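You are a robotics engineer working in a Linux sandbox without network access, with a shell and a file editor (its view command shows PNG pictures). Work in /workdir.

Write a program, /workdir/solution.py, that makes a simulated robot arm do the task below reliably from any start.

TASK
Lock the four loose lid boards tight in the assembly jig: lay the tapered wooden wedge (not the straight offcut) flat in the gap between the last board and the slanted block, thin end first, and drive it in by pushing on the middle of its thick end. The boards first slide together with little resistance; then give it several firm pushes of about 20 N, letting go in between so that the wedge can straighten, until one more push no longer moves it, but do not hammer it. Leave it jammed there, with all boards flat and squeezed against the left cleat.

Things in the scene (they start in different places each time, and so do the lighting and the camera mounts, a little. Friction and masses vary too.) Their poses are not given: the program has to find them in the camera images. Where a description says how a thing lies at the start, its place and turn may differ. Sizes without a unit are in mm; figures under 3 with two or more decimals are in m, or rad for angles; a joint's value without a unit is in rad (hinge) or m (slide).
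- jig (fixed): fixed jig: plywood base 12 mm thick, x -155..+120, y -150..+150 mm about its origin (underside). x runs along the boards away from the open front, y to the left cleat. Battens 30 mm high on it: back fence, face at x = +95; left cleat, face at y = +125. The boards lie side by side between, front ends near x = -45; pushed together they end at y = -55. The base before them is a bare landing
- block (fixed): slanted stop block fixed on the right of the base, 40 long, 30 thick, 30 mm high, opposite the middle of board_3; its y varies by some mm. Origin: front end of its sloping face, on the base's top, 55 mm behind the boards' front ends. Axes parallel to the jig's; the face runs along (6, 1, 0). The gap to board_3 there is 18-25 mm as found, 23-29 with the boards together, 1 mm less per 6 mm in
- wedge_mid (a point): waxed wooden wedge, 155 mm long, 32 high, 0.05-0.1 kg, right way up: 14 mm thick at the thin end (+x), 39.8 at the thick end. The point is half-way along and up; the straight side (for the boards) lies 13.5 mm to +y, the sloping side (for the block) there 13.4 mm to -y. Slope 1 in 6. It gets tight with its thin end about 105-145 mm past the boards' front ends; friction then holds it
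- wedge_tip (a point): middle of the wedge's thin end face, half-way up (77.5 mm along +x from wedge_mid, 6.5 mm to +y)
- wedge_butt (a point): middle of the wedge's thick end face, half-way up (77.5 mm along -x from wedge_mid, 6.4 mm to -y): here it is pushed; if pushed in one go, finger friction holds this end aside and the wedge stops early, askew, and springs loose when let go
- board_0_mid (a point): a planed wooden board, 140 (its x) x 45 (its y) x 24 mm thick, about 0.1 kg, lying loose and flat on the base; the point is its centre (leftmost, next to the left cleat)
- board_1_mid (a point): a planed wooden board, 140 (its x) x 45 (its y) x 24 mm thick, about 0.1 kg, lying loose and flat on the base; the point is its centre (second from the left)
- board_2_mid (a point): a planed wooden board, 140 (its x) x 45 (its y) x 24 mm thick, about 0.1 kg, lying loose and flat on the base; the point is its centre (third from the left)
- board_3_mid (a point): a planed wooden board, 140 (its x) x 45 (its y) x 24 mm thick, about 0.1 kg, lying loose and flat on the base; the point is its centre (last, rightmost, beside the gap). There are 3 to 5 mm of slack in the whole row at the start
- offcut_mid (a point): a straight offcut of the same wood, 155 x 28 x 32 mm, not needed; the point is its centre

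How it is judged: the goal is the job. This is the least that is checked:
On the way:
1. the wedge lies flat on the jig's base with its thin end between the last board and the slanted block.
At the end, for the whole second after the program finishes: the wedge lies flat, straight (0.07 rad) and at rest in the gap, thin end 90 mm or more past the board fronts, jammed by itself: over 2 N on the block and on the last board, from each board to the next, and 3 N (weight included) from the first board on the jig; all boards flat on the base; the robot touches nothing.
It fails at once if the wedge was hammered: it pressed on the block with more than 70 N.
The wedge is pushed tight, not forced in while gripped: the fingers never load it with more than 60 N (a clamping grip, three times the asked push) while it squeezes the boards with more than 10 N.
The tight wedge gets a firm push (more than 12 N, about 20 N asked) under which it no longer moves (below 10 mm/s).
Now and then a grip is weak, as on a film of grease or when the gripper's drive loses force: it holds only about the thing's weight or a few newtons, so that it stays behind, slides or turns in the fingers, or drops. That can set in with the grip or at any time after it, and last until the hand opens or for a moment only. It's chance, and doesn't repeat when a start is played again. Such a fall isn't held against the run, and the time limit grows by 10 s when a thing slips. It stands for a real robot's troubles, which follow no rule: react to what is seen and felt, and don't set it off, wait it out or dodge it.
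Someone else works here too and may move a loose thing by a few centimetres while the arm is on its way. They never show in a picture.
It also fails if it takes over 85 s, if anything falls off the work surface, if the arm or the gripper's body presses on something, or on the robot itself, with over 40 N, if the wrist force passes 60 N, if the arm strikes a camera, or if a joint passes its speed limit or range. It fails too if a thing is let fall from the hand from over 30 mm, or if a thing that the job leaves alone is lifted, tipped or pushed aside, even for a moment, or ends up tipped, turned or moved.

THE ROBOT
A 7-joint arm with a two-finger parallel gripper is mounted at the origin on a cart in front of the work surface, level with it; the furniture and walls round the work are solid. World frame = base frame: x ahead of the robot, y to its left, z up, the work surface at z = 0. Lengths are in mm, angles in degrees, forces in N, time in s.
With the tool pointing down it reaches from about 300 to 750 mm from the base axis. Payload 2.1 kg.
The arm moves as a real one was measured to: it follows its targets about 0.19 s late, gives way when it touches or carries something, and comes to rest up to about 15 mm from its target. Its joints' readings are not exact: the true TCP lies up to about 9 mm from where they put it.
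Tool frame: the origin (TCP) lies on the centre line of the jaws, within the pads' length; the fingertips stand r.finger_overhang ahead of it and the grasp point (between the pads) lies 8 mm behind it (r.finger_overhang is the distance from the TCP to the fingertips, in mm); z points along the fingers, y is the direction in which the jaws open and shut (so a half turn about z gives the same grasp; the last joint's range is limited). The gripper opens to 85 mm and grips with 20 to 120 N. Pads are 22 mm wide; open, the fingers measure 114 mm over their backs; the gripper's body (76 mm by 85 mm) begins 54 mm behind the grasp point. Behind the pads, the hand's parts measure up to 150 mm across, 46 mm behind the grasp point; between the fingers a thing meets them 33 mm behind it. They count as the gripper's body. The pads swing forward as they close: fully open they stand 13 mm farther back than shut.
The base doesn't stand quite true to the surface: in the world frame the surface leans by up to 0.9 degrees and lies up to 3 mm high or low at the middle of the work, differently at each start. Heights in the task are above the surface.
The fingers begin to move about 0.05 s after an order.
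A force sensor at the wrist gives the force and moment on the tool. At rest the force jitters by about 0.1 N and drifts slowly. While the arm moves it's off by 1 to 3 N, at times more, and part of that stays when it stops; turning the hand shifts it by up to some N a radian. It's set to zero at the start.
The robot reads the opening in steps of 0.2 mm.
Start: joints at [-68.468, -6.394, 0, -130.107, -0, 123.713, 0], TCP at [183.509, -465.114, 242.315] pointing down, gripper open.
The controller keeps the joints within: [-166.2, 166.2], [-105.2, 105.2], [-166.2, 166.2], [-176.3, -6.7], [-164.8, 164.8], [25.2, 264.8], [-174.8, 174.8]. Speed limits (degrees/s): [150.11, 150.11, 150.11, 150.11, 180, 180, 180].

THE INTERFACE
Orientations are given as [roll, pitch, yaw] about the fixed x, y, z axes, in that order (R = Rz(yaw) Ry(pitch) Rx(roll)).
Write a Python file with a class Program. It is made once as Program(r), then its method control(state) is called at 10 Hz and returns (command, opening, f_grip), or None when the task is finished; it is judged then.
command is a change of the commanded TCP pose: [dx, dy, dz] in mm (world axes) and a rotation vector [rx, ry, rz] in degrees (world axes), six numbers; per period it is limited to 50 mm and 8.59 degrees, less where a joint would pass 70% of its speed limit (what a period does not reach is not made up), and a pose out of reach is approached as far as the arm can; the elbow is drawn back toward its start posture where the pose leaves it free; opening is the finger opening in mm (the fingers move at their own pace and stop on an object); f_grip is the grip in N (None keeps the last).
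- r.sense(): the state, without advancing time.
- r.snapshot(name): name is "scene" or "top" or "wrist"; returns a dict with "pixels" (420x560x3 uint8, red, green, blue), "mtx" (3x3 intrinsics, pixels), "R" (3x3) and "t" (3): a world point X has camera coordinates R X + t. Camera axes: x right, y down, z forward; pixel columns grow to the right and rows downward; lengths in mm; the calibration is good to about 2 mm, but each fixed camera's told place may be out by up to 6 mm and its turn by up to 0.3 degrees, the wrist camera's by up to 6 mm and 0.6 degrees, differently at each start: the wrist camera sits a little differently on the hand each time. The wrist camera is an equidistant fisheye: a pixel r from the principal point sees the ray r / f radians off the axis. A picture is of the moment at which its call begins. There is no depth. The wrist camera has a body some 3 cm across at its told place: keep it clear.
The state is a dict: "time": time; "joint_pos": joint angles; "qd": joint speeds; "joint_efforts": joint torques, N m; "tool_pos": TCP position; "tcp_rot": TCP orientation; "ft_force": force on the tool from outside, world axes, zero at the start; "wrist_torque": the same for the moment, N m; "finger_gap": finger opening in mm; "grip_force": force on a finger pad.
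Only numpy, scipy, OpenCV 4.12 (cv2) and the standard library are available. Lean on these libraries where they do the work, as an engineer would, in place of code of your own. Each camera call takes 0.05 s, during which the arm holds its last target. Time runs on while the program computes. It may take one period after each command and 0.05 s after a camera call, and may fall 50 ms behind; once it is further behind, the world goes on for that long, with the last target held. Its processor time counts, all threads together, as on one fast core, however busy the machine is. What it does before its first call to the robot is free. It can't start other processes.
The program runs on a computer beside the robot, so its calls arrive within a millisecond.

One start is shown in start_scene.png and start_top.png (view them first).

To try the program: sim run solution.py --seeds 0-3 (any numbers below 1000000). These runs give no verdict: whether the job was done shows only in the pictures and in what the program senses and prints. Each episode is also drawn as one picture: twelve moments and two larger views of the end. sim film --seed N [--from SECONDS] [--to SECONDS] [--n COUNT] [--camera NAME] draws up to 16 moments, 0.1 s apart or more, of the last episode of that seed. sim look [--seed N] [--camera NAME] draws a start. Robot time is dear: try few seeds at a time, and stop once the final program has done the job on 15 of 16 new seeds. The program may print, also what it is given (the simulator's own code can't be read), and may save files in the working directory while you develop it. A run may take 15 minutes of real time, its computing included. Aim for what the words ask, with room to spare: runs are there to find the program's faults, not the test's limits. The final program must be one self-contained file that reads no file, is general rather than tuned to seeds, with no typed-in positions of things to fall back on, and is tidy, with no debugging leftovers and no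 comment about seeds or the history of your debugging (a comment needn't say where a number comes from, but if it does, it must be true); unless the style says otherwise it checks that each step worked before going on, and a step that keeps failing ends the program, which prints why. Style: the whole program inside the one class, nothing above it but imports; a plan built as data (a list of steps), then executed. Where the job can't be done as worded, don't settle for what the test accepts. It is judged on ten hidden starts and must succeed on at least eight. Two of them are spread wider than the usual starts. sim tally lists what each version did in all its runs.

```bash
cd /workdir; ls -la; sim --help; nproc; python3 -c "import cv2,scipy,numpy;print(cv2.__version__,scipy.__version__,numpy.__version__)"
```

View /workdir/start_scene.png

View /workdir/start_top.png

```text
total 696
drwxr-xr-x  3 agent agent   4096 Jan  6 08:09 .
drwxr-xr-x 23 root  root    4096 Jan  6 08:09 ..
drwxr-xr-x  2 agent agent   4096 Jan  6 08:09 pics
-rw-r--r--  1 agent agent 307317 Jan  1  1970 start_scene.png
-rw-r--r--  1 agent agent 388843 Jan  1  1970 start_top.png
usage: sim [-h] {run,look,film,tally} ...

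positional arguments:
  {run,look,film,tally}

options:
  -h, --help            show this help message and exit
4
4.12.0 1.16.1 2.3.5
```

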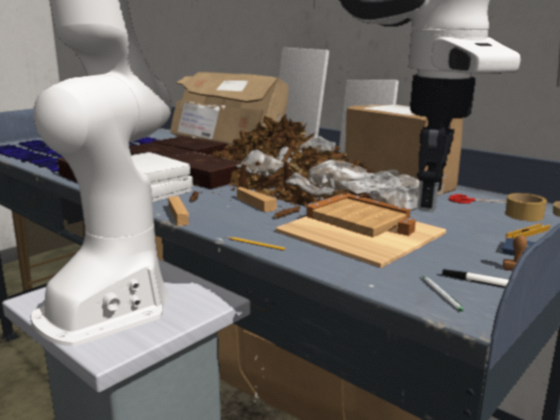

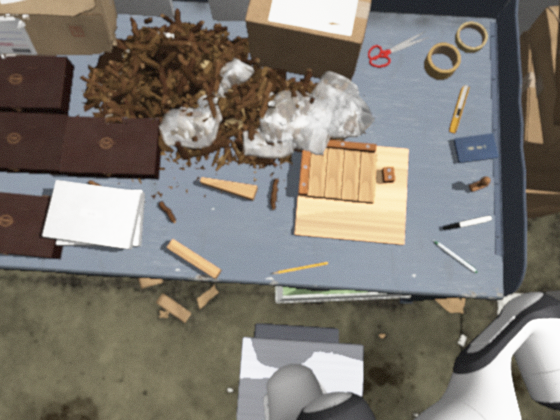

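```bash
cd /workdir; sim run --help; sim look --help; sim film --help; for s in 0 1 2 3 4 5; do sim look --seed $s --camera top; done; sim look --seed 0 --camera wrist; ls pics; sim tally
```

```text
usage: sim run [-h] [--seeds SEEDS] [--film] program

positional arguments:
  program

options:
  -h, --help     show this help message and exit
  --seeds SEEDS
  --film
usage: sim look [-h] [--seed SEED] [--camera CAMERA]

options:
  -h, --help       show this help message and exit
  --seed SEED
  --camera CAMERA
usage: sim film [-h] [--seed SEED] [--from START] [--to STOP] [--n N]
                [--camera CAMERA]

options:
  -h, --help       show this help message and exit
  --seed SEED
  --from START
  --to STOP
  --n N
  --camera CAMERA
picture: /workdir/pics/look_1.png
picture: /workdir/pics/look_2.png
picture: /workdir/pics/look_3.png
picture: /workdir/pics/look_4.png
picture: /workdir/pics/look_5.png
picture: /workdir/pics/look_6.png
picture: /workdir/pics/look_7.png
look_1.png
look_2.png
look_3.png
look_4.png
look_5.png
look_6.png
look_7.png
no runs yet
```

```bash
cd /workdir; python3 -c "
import cv2,numpy as np
I=[cv2.imread(f'pics/look_{i}.png') for i in range(1,8)]
print([i.shape for i in I])
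cv2.imwrite('m.png',np.vstack([np.hstack(I[0:3]),np.hstack(I[3:6])]))"
```

View /workdir/m.png

View /workdir/pics/look_7.png

```text
[(420, 560, 3), (420, 560, 3), (420, 560, 3), (420, 560, 3), (420, 560, 3), (420, 560, 3), (420, 560, 3)]
```

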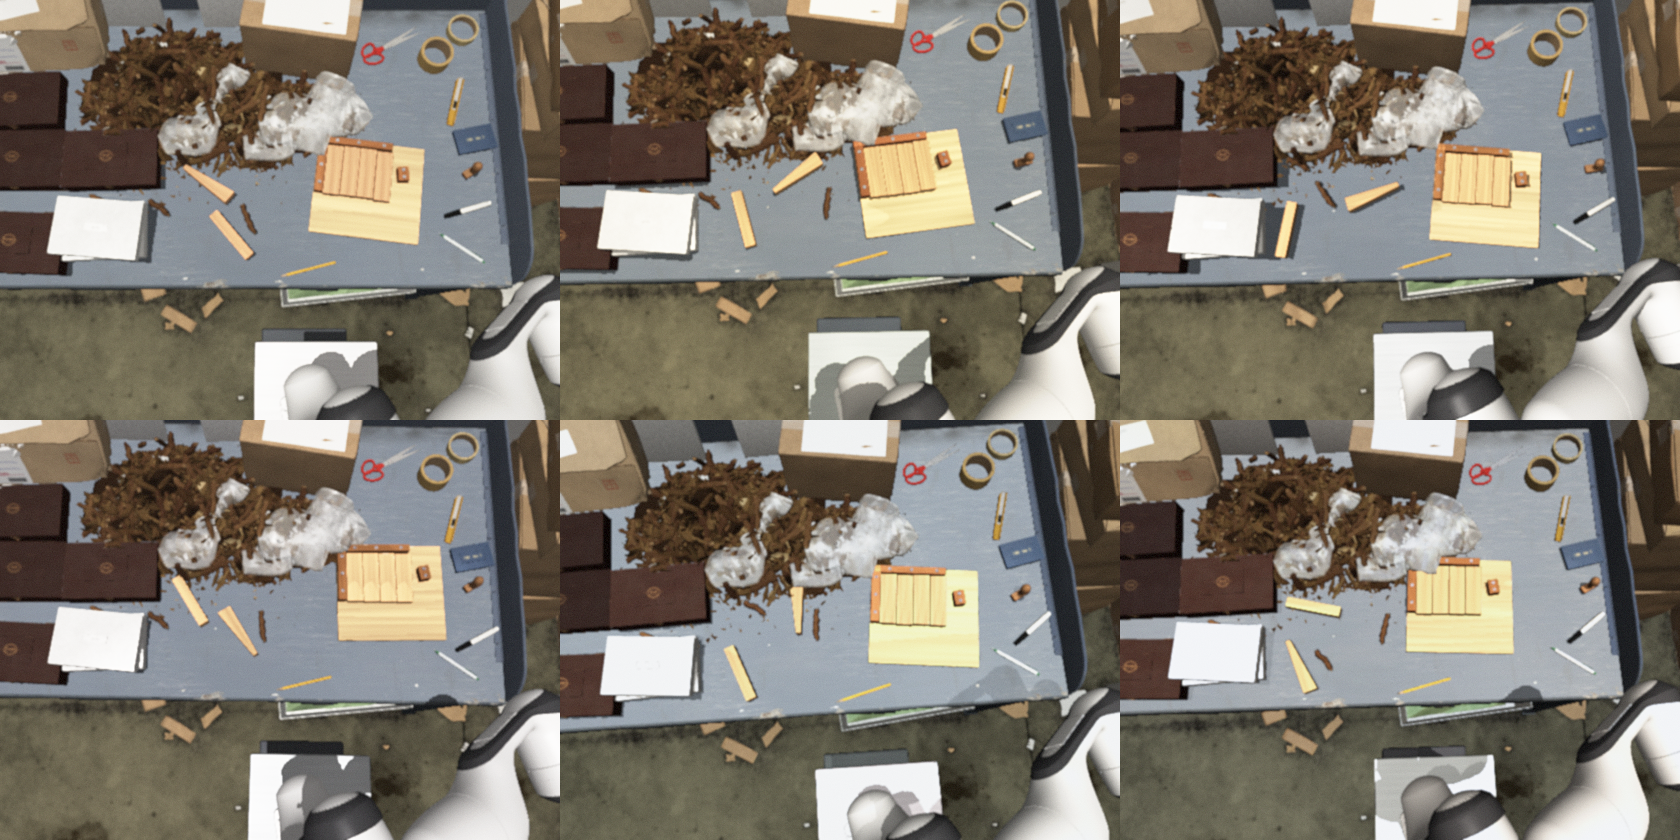

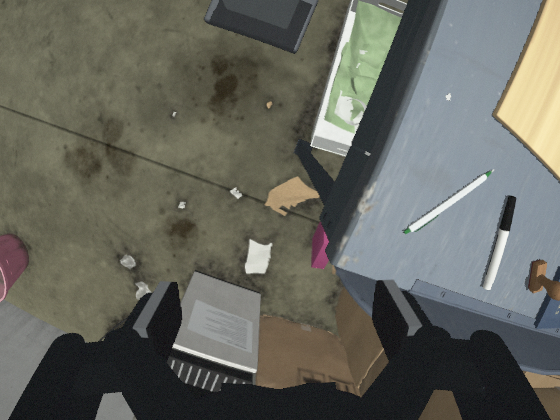

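```bash
cd /workdir; mkdir -p d; cat > probe0.py <<'E'
import numpy as np, pickle, os, time
class Program:
    def __init__(s,r):
        s.r=r
        st=r.sense()
        d={n:r.snapshot(n) for n in('top','scene','wrist')}
        d['st']=st
        n=len([f for f in os.listdir('/workdir/d') if f.startswith('p0')])
        pickle.dump(d,open(f'/workdir/d/p0_{time.time():.3f}.pkl','wb'))
        np.set_printoptions(precision=3,suppress=True)
        print(st, r.finger_overhang,[a for a in dir(r) if a[0]!='_'])
        for k in('top','scene','wrist'):
            c=d[k];print(k,c.keys(),c['mtx'],c['R'],-np.array(c['R']).T@c['t'])
    def control(s,st): return None
E
sim run probe0.py --seeds 0-0; ls d pics
```

```text
seed 0: ran (1.45 s)
  peaks (forces smoothed over 0.04 s; joint_speed as a share of its limit): {'wrist_N': 0.05, 'joint_speed': 0.0}
  printed:
    {'time': 0.0, 'joint_pos': array([ -68.469,   -6.27 ,    0.   , -130.125,   -0.   ,  123.722,
              0.   ]), 'qd': array([-0.208, -0.059, -0.16 , -0.003,  0.102,  0.299,  0.046]), 'joint_efforts': array([ -0.121, -26.78 ,  -0.192,  23.215,   0.664,   2.48 ,   0.079]), 'tool_pos': array([ 183.407, -464.85 ,  241.105]), 'tcp_rot': array([180.   ,   0.133, -68.469]), 'ft_force': array([0., 0., 0.]), 'wrist_torque': array([-0.002, -0.001, -0.003]), 'grip_force': 0.0, 'finger_gap': 85.491} 11.0 ['PlanningError', 'finger_overhang', 'sense', 'snapshot']
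    top dict_keys(['pixels', 'mtx', 'R', 't']) [[489.94    0.    285.239]
     [  0.    489.94  208.856]
     [  0.      0.      1.   ]] [[-0.004 -1.    -0.007]
     [-0.976  0.006 -0.217]
     [ 0.217  0.006 -0.976]] [ 215.528   70.893 1334.633]
    scene dict_keys(['pixels', 'mtx', 'R', 't']) [[528.442   0.    283.112]
     [  0.    528.442 206.272]
     [  0.      0.      1.   ]] [[ 0.663 -0.748 -0.038]
     [-0.238 -0.163 -0.957]
     [ 0.71   0.644 -0.286]] [-429.689 -774.154  416.188]
    wrist dict_keys(['pixels', 'mtx', 'R', 't']) [[346.812   0.    277.045]
     [  0.    346.812 211.481]
     [  0.      0.      1.   ]] [[ 0.93   0.368 -0.   ]
     [ 0.351 -0.887  0.299]
     [ 0.11  -0.278 -0.954]] [ 156.165 -393.883  373.102]
1 run
d:
p0_1799223060.552.pkl

pics:
look_1.png
look_2.png
look_3.png
look_4.png
look_5.png
look_6.png
look_7.png
```

```bash
cd /workdir; sed -i '/print(/d;/for k in/d' probe0.py; sim run probe0.py --seeds 1-19 | grep -c ran; cat > an0.py <<'E'
import pickle,glob,numpy as np,cv2
from scipy.spatial.transform import Rotation as Ro
np.set_printoptions(precision=2,suppress=True,linewidth=200)
D=[pickle.load(open(f,'rb')) for f in sorted(glob.glob('d/p0*'))]
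T=[]
for d in D:
    st=d['st'];Rt=Ro.from_euler('xyz',st['tcp_rot'],degrees=True).as_matrix();c=d['wrist']
    print(Rt.T@(-c['R'].T@c['t']-st['tool_pos']),Ro.from_matrix(Rt.T@c['R'].T).as_euler('xyz',degrees=True),c['mtx'][[0,0,1],[0,2,2]],d['top']['mtx'][[0,0,1],[0,2,2]],st['tool_pos'],st['finger_gap'])
    c=d['top']
    x,y=np.meshgrid(np.arange(800,250,-2.),np.arange(550,-400,-2.),indexing='ij')
    P=np.stack([x,y,0*x+20],-1)@c['R'].T+c['t'];u=P@c['mtx'].T;u=(u[...,:2]/u[...,2:]).astype('f4')
    T.append(cv2.remap(c['pixels'],u[...,0],u[...,1],cv2.INTER_CUBIC)[...,::-1])
cv2.imwrite('m.png',np.vstack([np.hstack(T[i:i+4]) for i in range(0,20,4)]))
W=[cv2.resize(d['wrist']['pixels'][260:370,100:460,::-1],None,fx=2.5,fy=2.5,interpolation=cv2.INTER_CUBIC) for d in D[:10]]
cv2.imwrite('m2.png',np.vstack([np.hstack(W[i:i+2]) for i in range(0,10,2)]))
E
python3 an0.py
```

View /workdir/m.png

View /workdir/m2.png

```text
19
[ -76.32   -0.7  -131.82] [-17.56  -0.01 -90.07] [346.81 277.04 211.48] [489.94 285.24 208.86] [ 183.41 -464.85  241.1 ] 85.491
[ -76.31   -0.71 -131.85] [-17.56  -0.01 -90.06] [346.81 277.04 211.48] [489.94 285.24 208.86] [ 183.41 -464.85  241.1 ] 85.491
[ -76.32   -0.71 -131.83] [-17.56  -0.01 -90.07] [346.81 277.04 211.48] [489.94 285.24 208.86] [ 183.41 -464.85  241.11] 85.491
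[ -76.32   -0.71 -131.83] [-17.56  -0.01 -90.07] [346.81 277.04 211.48] [489.94 285.24 208.86] [ 183.41 -464.85  241.11] 85.491
[ -76.33   -0.7  -131.83] [-17.56  -0.01 -90.06] [346.81 277.04 211.48] [489.94 285.24 208.86] [ 183.41 -464.85  241.11] 85.491
[ -76.31   -0.71 -131.84] [-17.56  -0.01 -90.06] [346.81 277.04 211.48] [489.94 285.24 208.86] [ 183.41 -464.85  241.1 ] 85.491
[ -76.32   -0.71 -131.83] [-17.56  -0.01 -90.07] [346.81 277.04 211.48] [489.94 285.24 208.86] [ 183.4  -464.85  241.11] 85.491
[ -76.32   -0.71 -131.84] [-17.56  -0.01 -90.07] [346.81 277.04 211.48] [489.94 285.24 208.86] [ 183.4  -464.85  241.1 ] 85.491
[ -76.31   -0.72 -131.84] [-17.56  -0.01 -90.07] [346.81 277.04 211.48] [489.94 285.24 208.86] [ 183.4  -464.86  241.11] 85.491
[ -76.32   -0.7  -131.84] [-17.55  -0.01 -90.06] [346.81 277.04 211.48] [489.94 285.24 208.86] [ 183.41 -464.85  241.12] 85.491
[ -76.32   -0.71 -131.83] [-17.56  -0.01 -90.07] [346.81 277.04 211.48] [489.94 285.24 208.86] [ 183.41 -464.85  241.1 ] 85.491
[ -76.31   -0.71 -131.86] [-17.56  -0.01 -90.07] [346.81 277.04 211.48] [489.94 285.24 208.86] [ 183.41 -464.85  241.11] 85.491
[ -76.31   -0.71 -131.83] [-17.56  -0.01 -90.07] [346.81 277.04 211.48] [489.94 285.24 208.86] [ 183.41 -464.85  241.12] 85.491
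[ -76.32   -0.71 -131.85] [-17.56  -0.01 -90.07] [346.81 277.04 211.48] [489.94 285.24 208.86] [ 183.41 -464.85  241.11] 85.491
[ -76.31   -0.72 -131.83] [-17.56  -0.02 -90.07] [346.81 277.04 211.48] [489.94 285.24 208.86] [ 183.4  -464.85  241.12] 85.491
[ -76.31   -0.72 -131.82] [-17.56  -0.01 -90.07] [346.81 277.04 211.48] [489.94 285.24 208.86] [ 183.4  -464.86  241.1 ] 85.491
[ -76.31   -0.71 -131.85] [-17.56  -0.01 -90.07] [346.81 277.04 211.48] [489.94 285.24 208.86] [ 183.41 -464.85  241.11] 85.491
[ -76.31   -0.72 -131.84] [-17.55  -0.01 -90.07] [346.81 277.04 211.48] [489.94 285.24 208.86] [ 183.41 -464.86  241.11] 85.491
[ -76.31   -0.71 -131.84] [-17.56  -0.01 -90.07] [346.81 277.04 211.48] [489.94 285.24 208.86] [ 183.41 -464.85  241.11] 85.491
[ -76.3    -0.72 -131.84] [-17.56  -0.01 -90.07] [346.81 277.04 211.48] [489.94 285.24 208.86] [ 183.4  -464.85  241.11] 85.491
```

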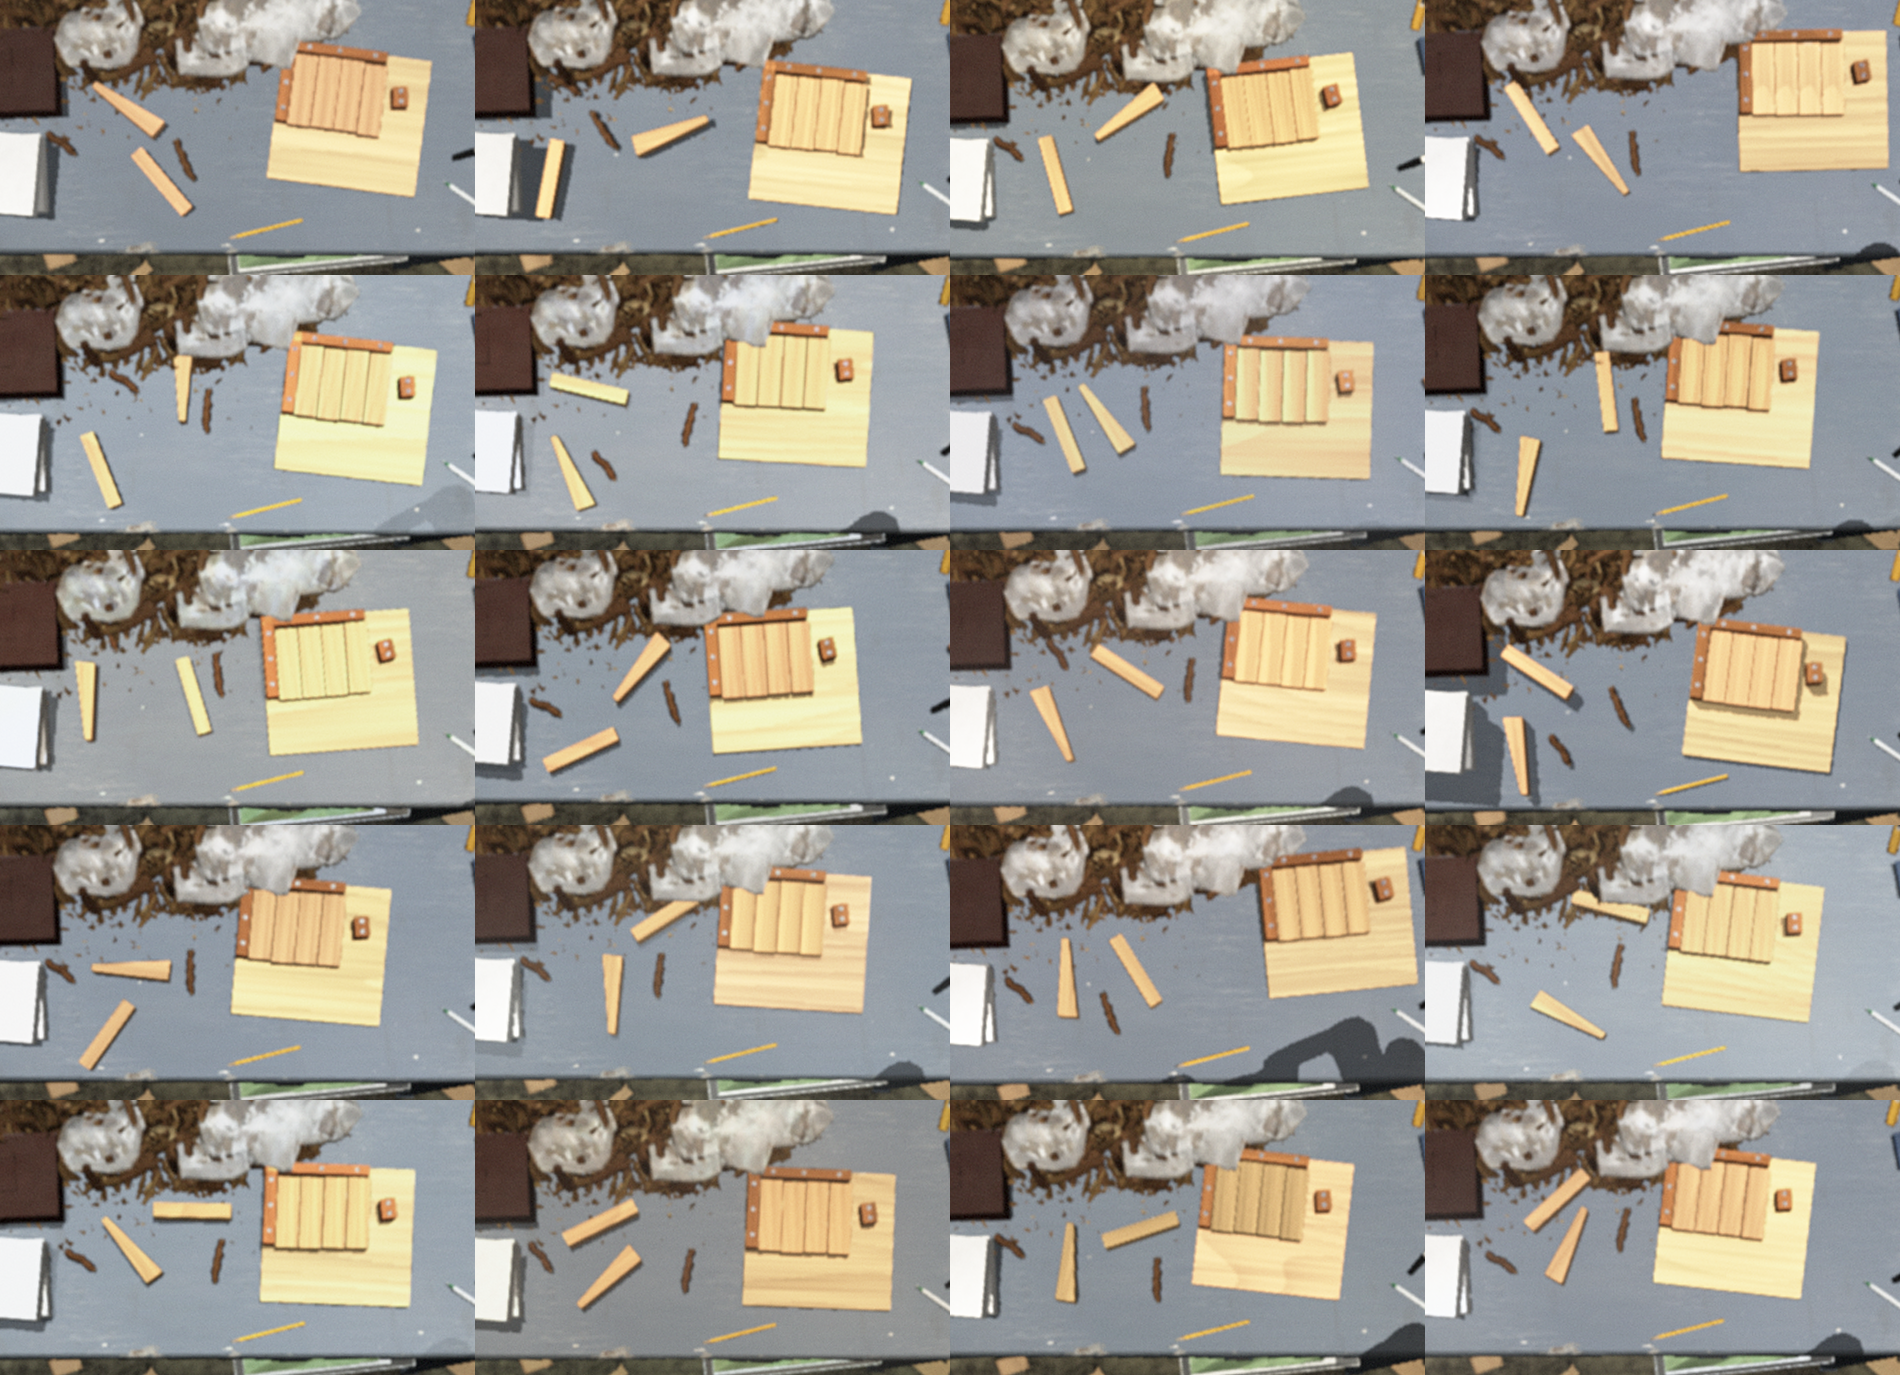

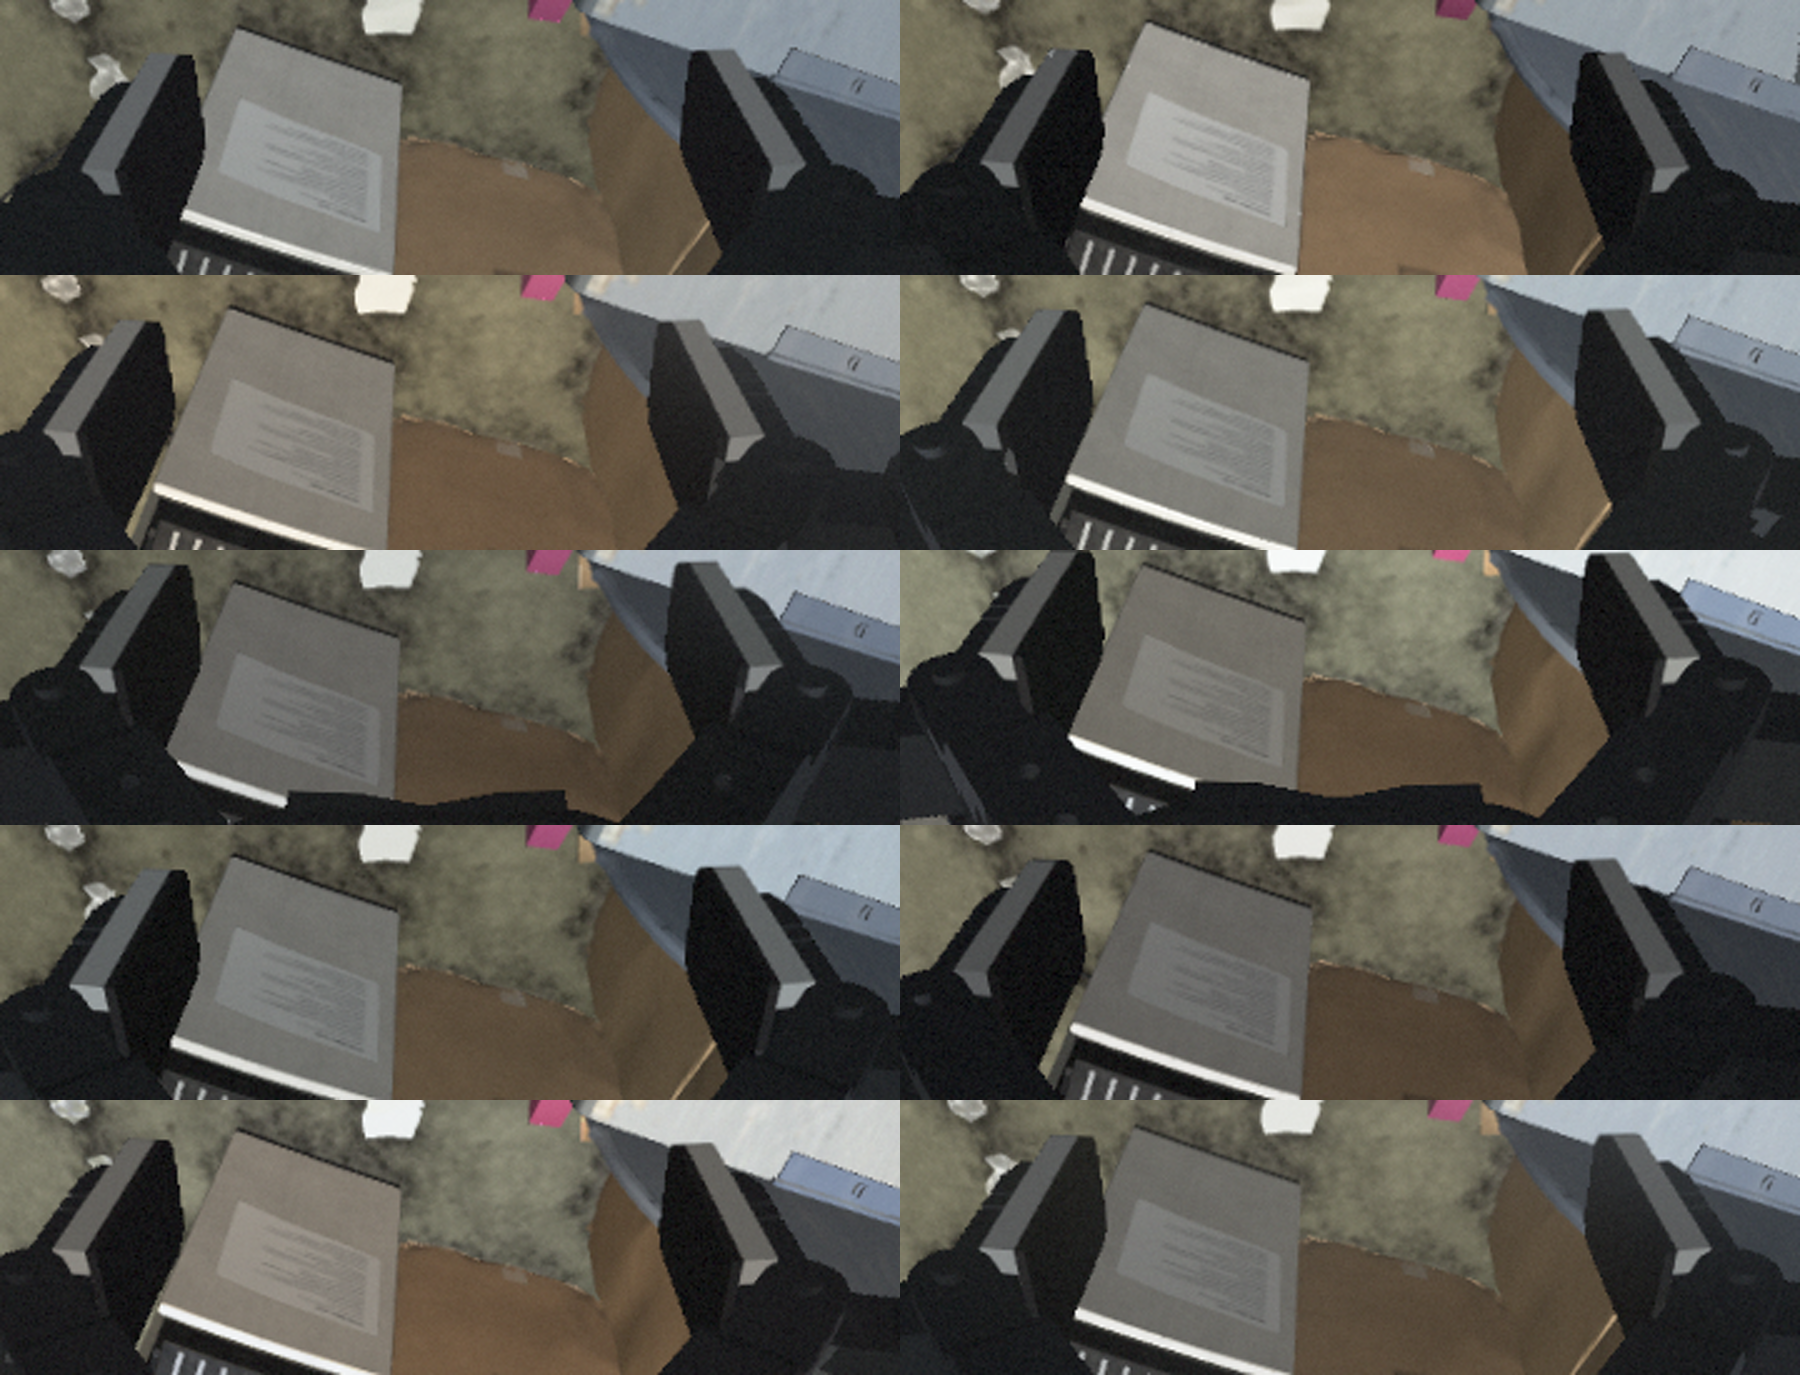

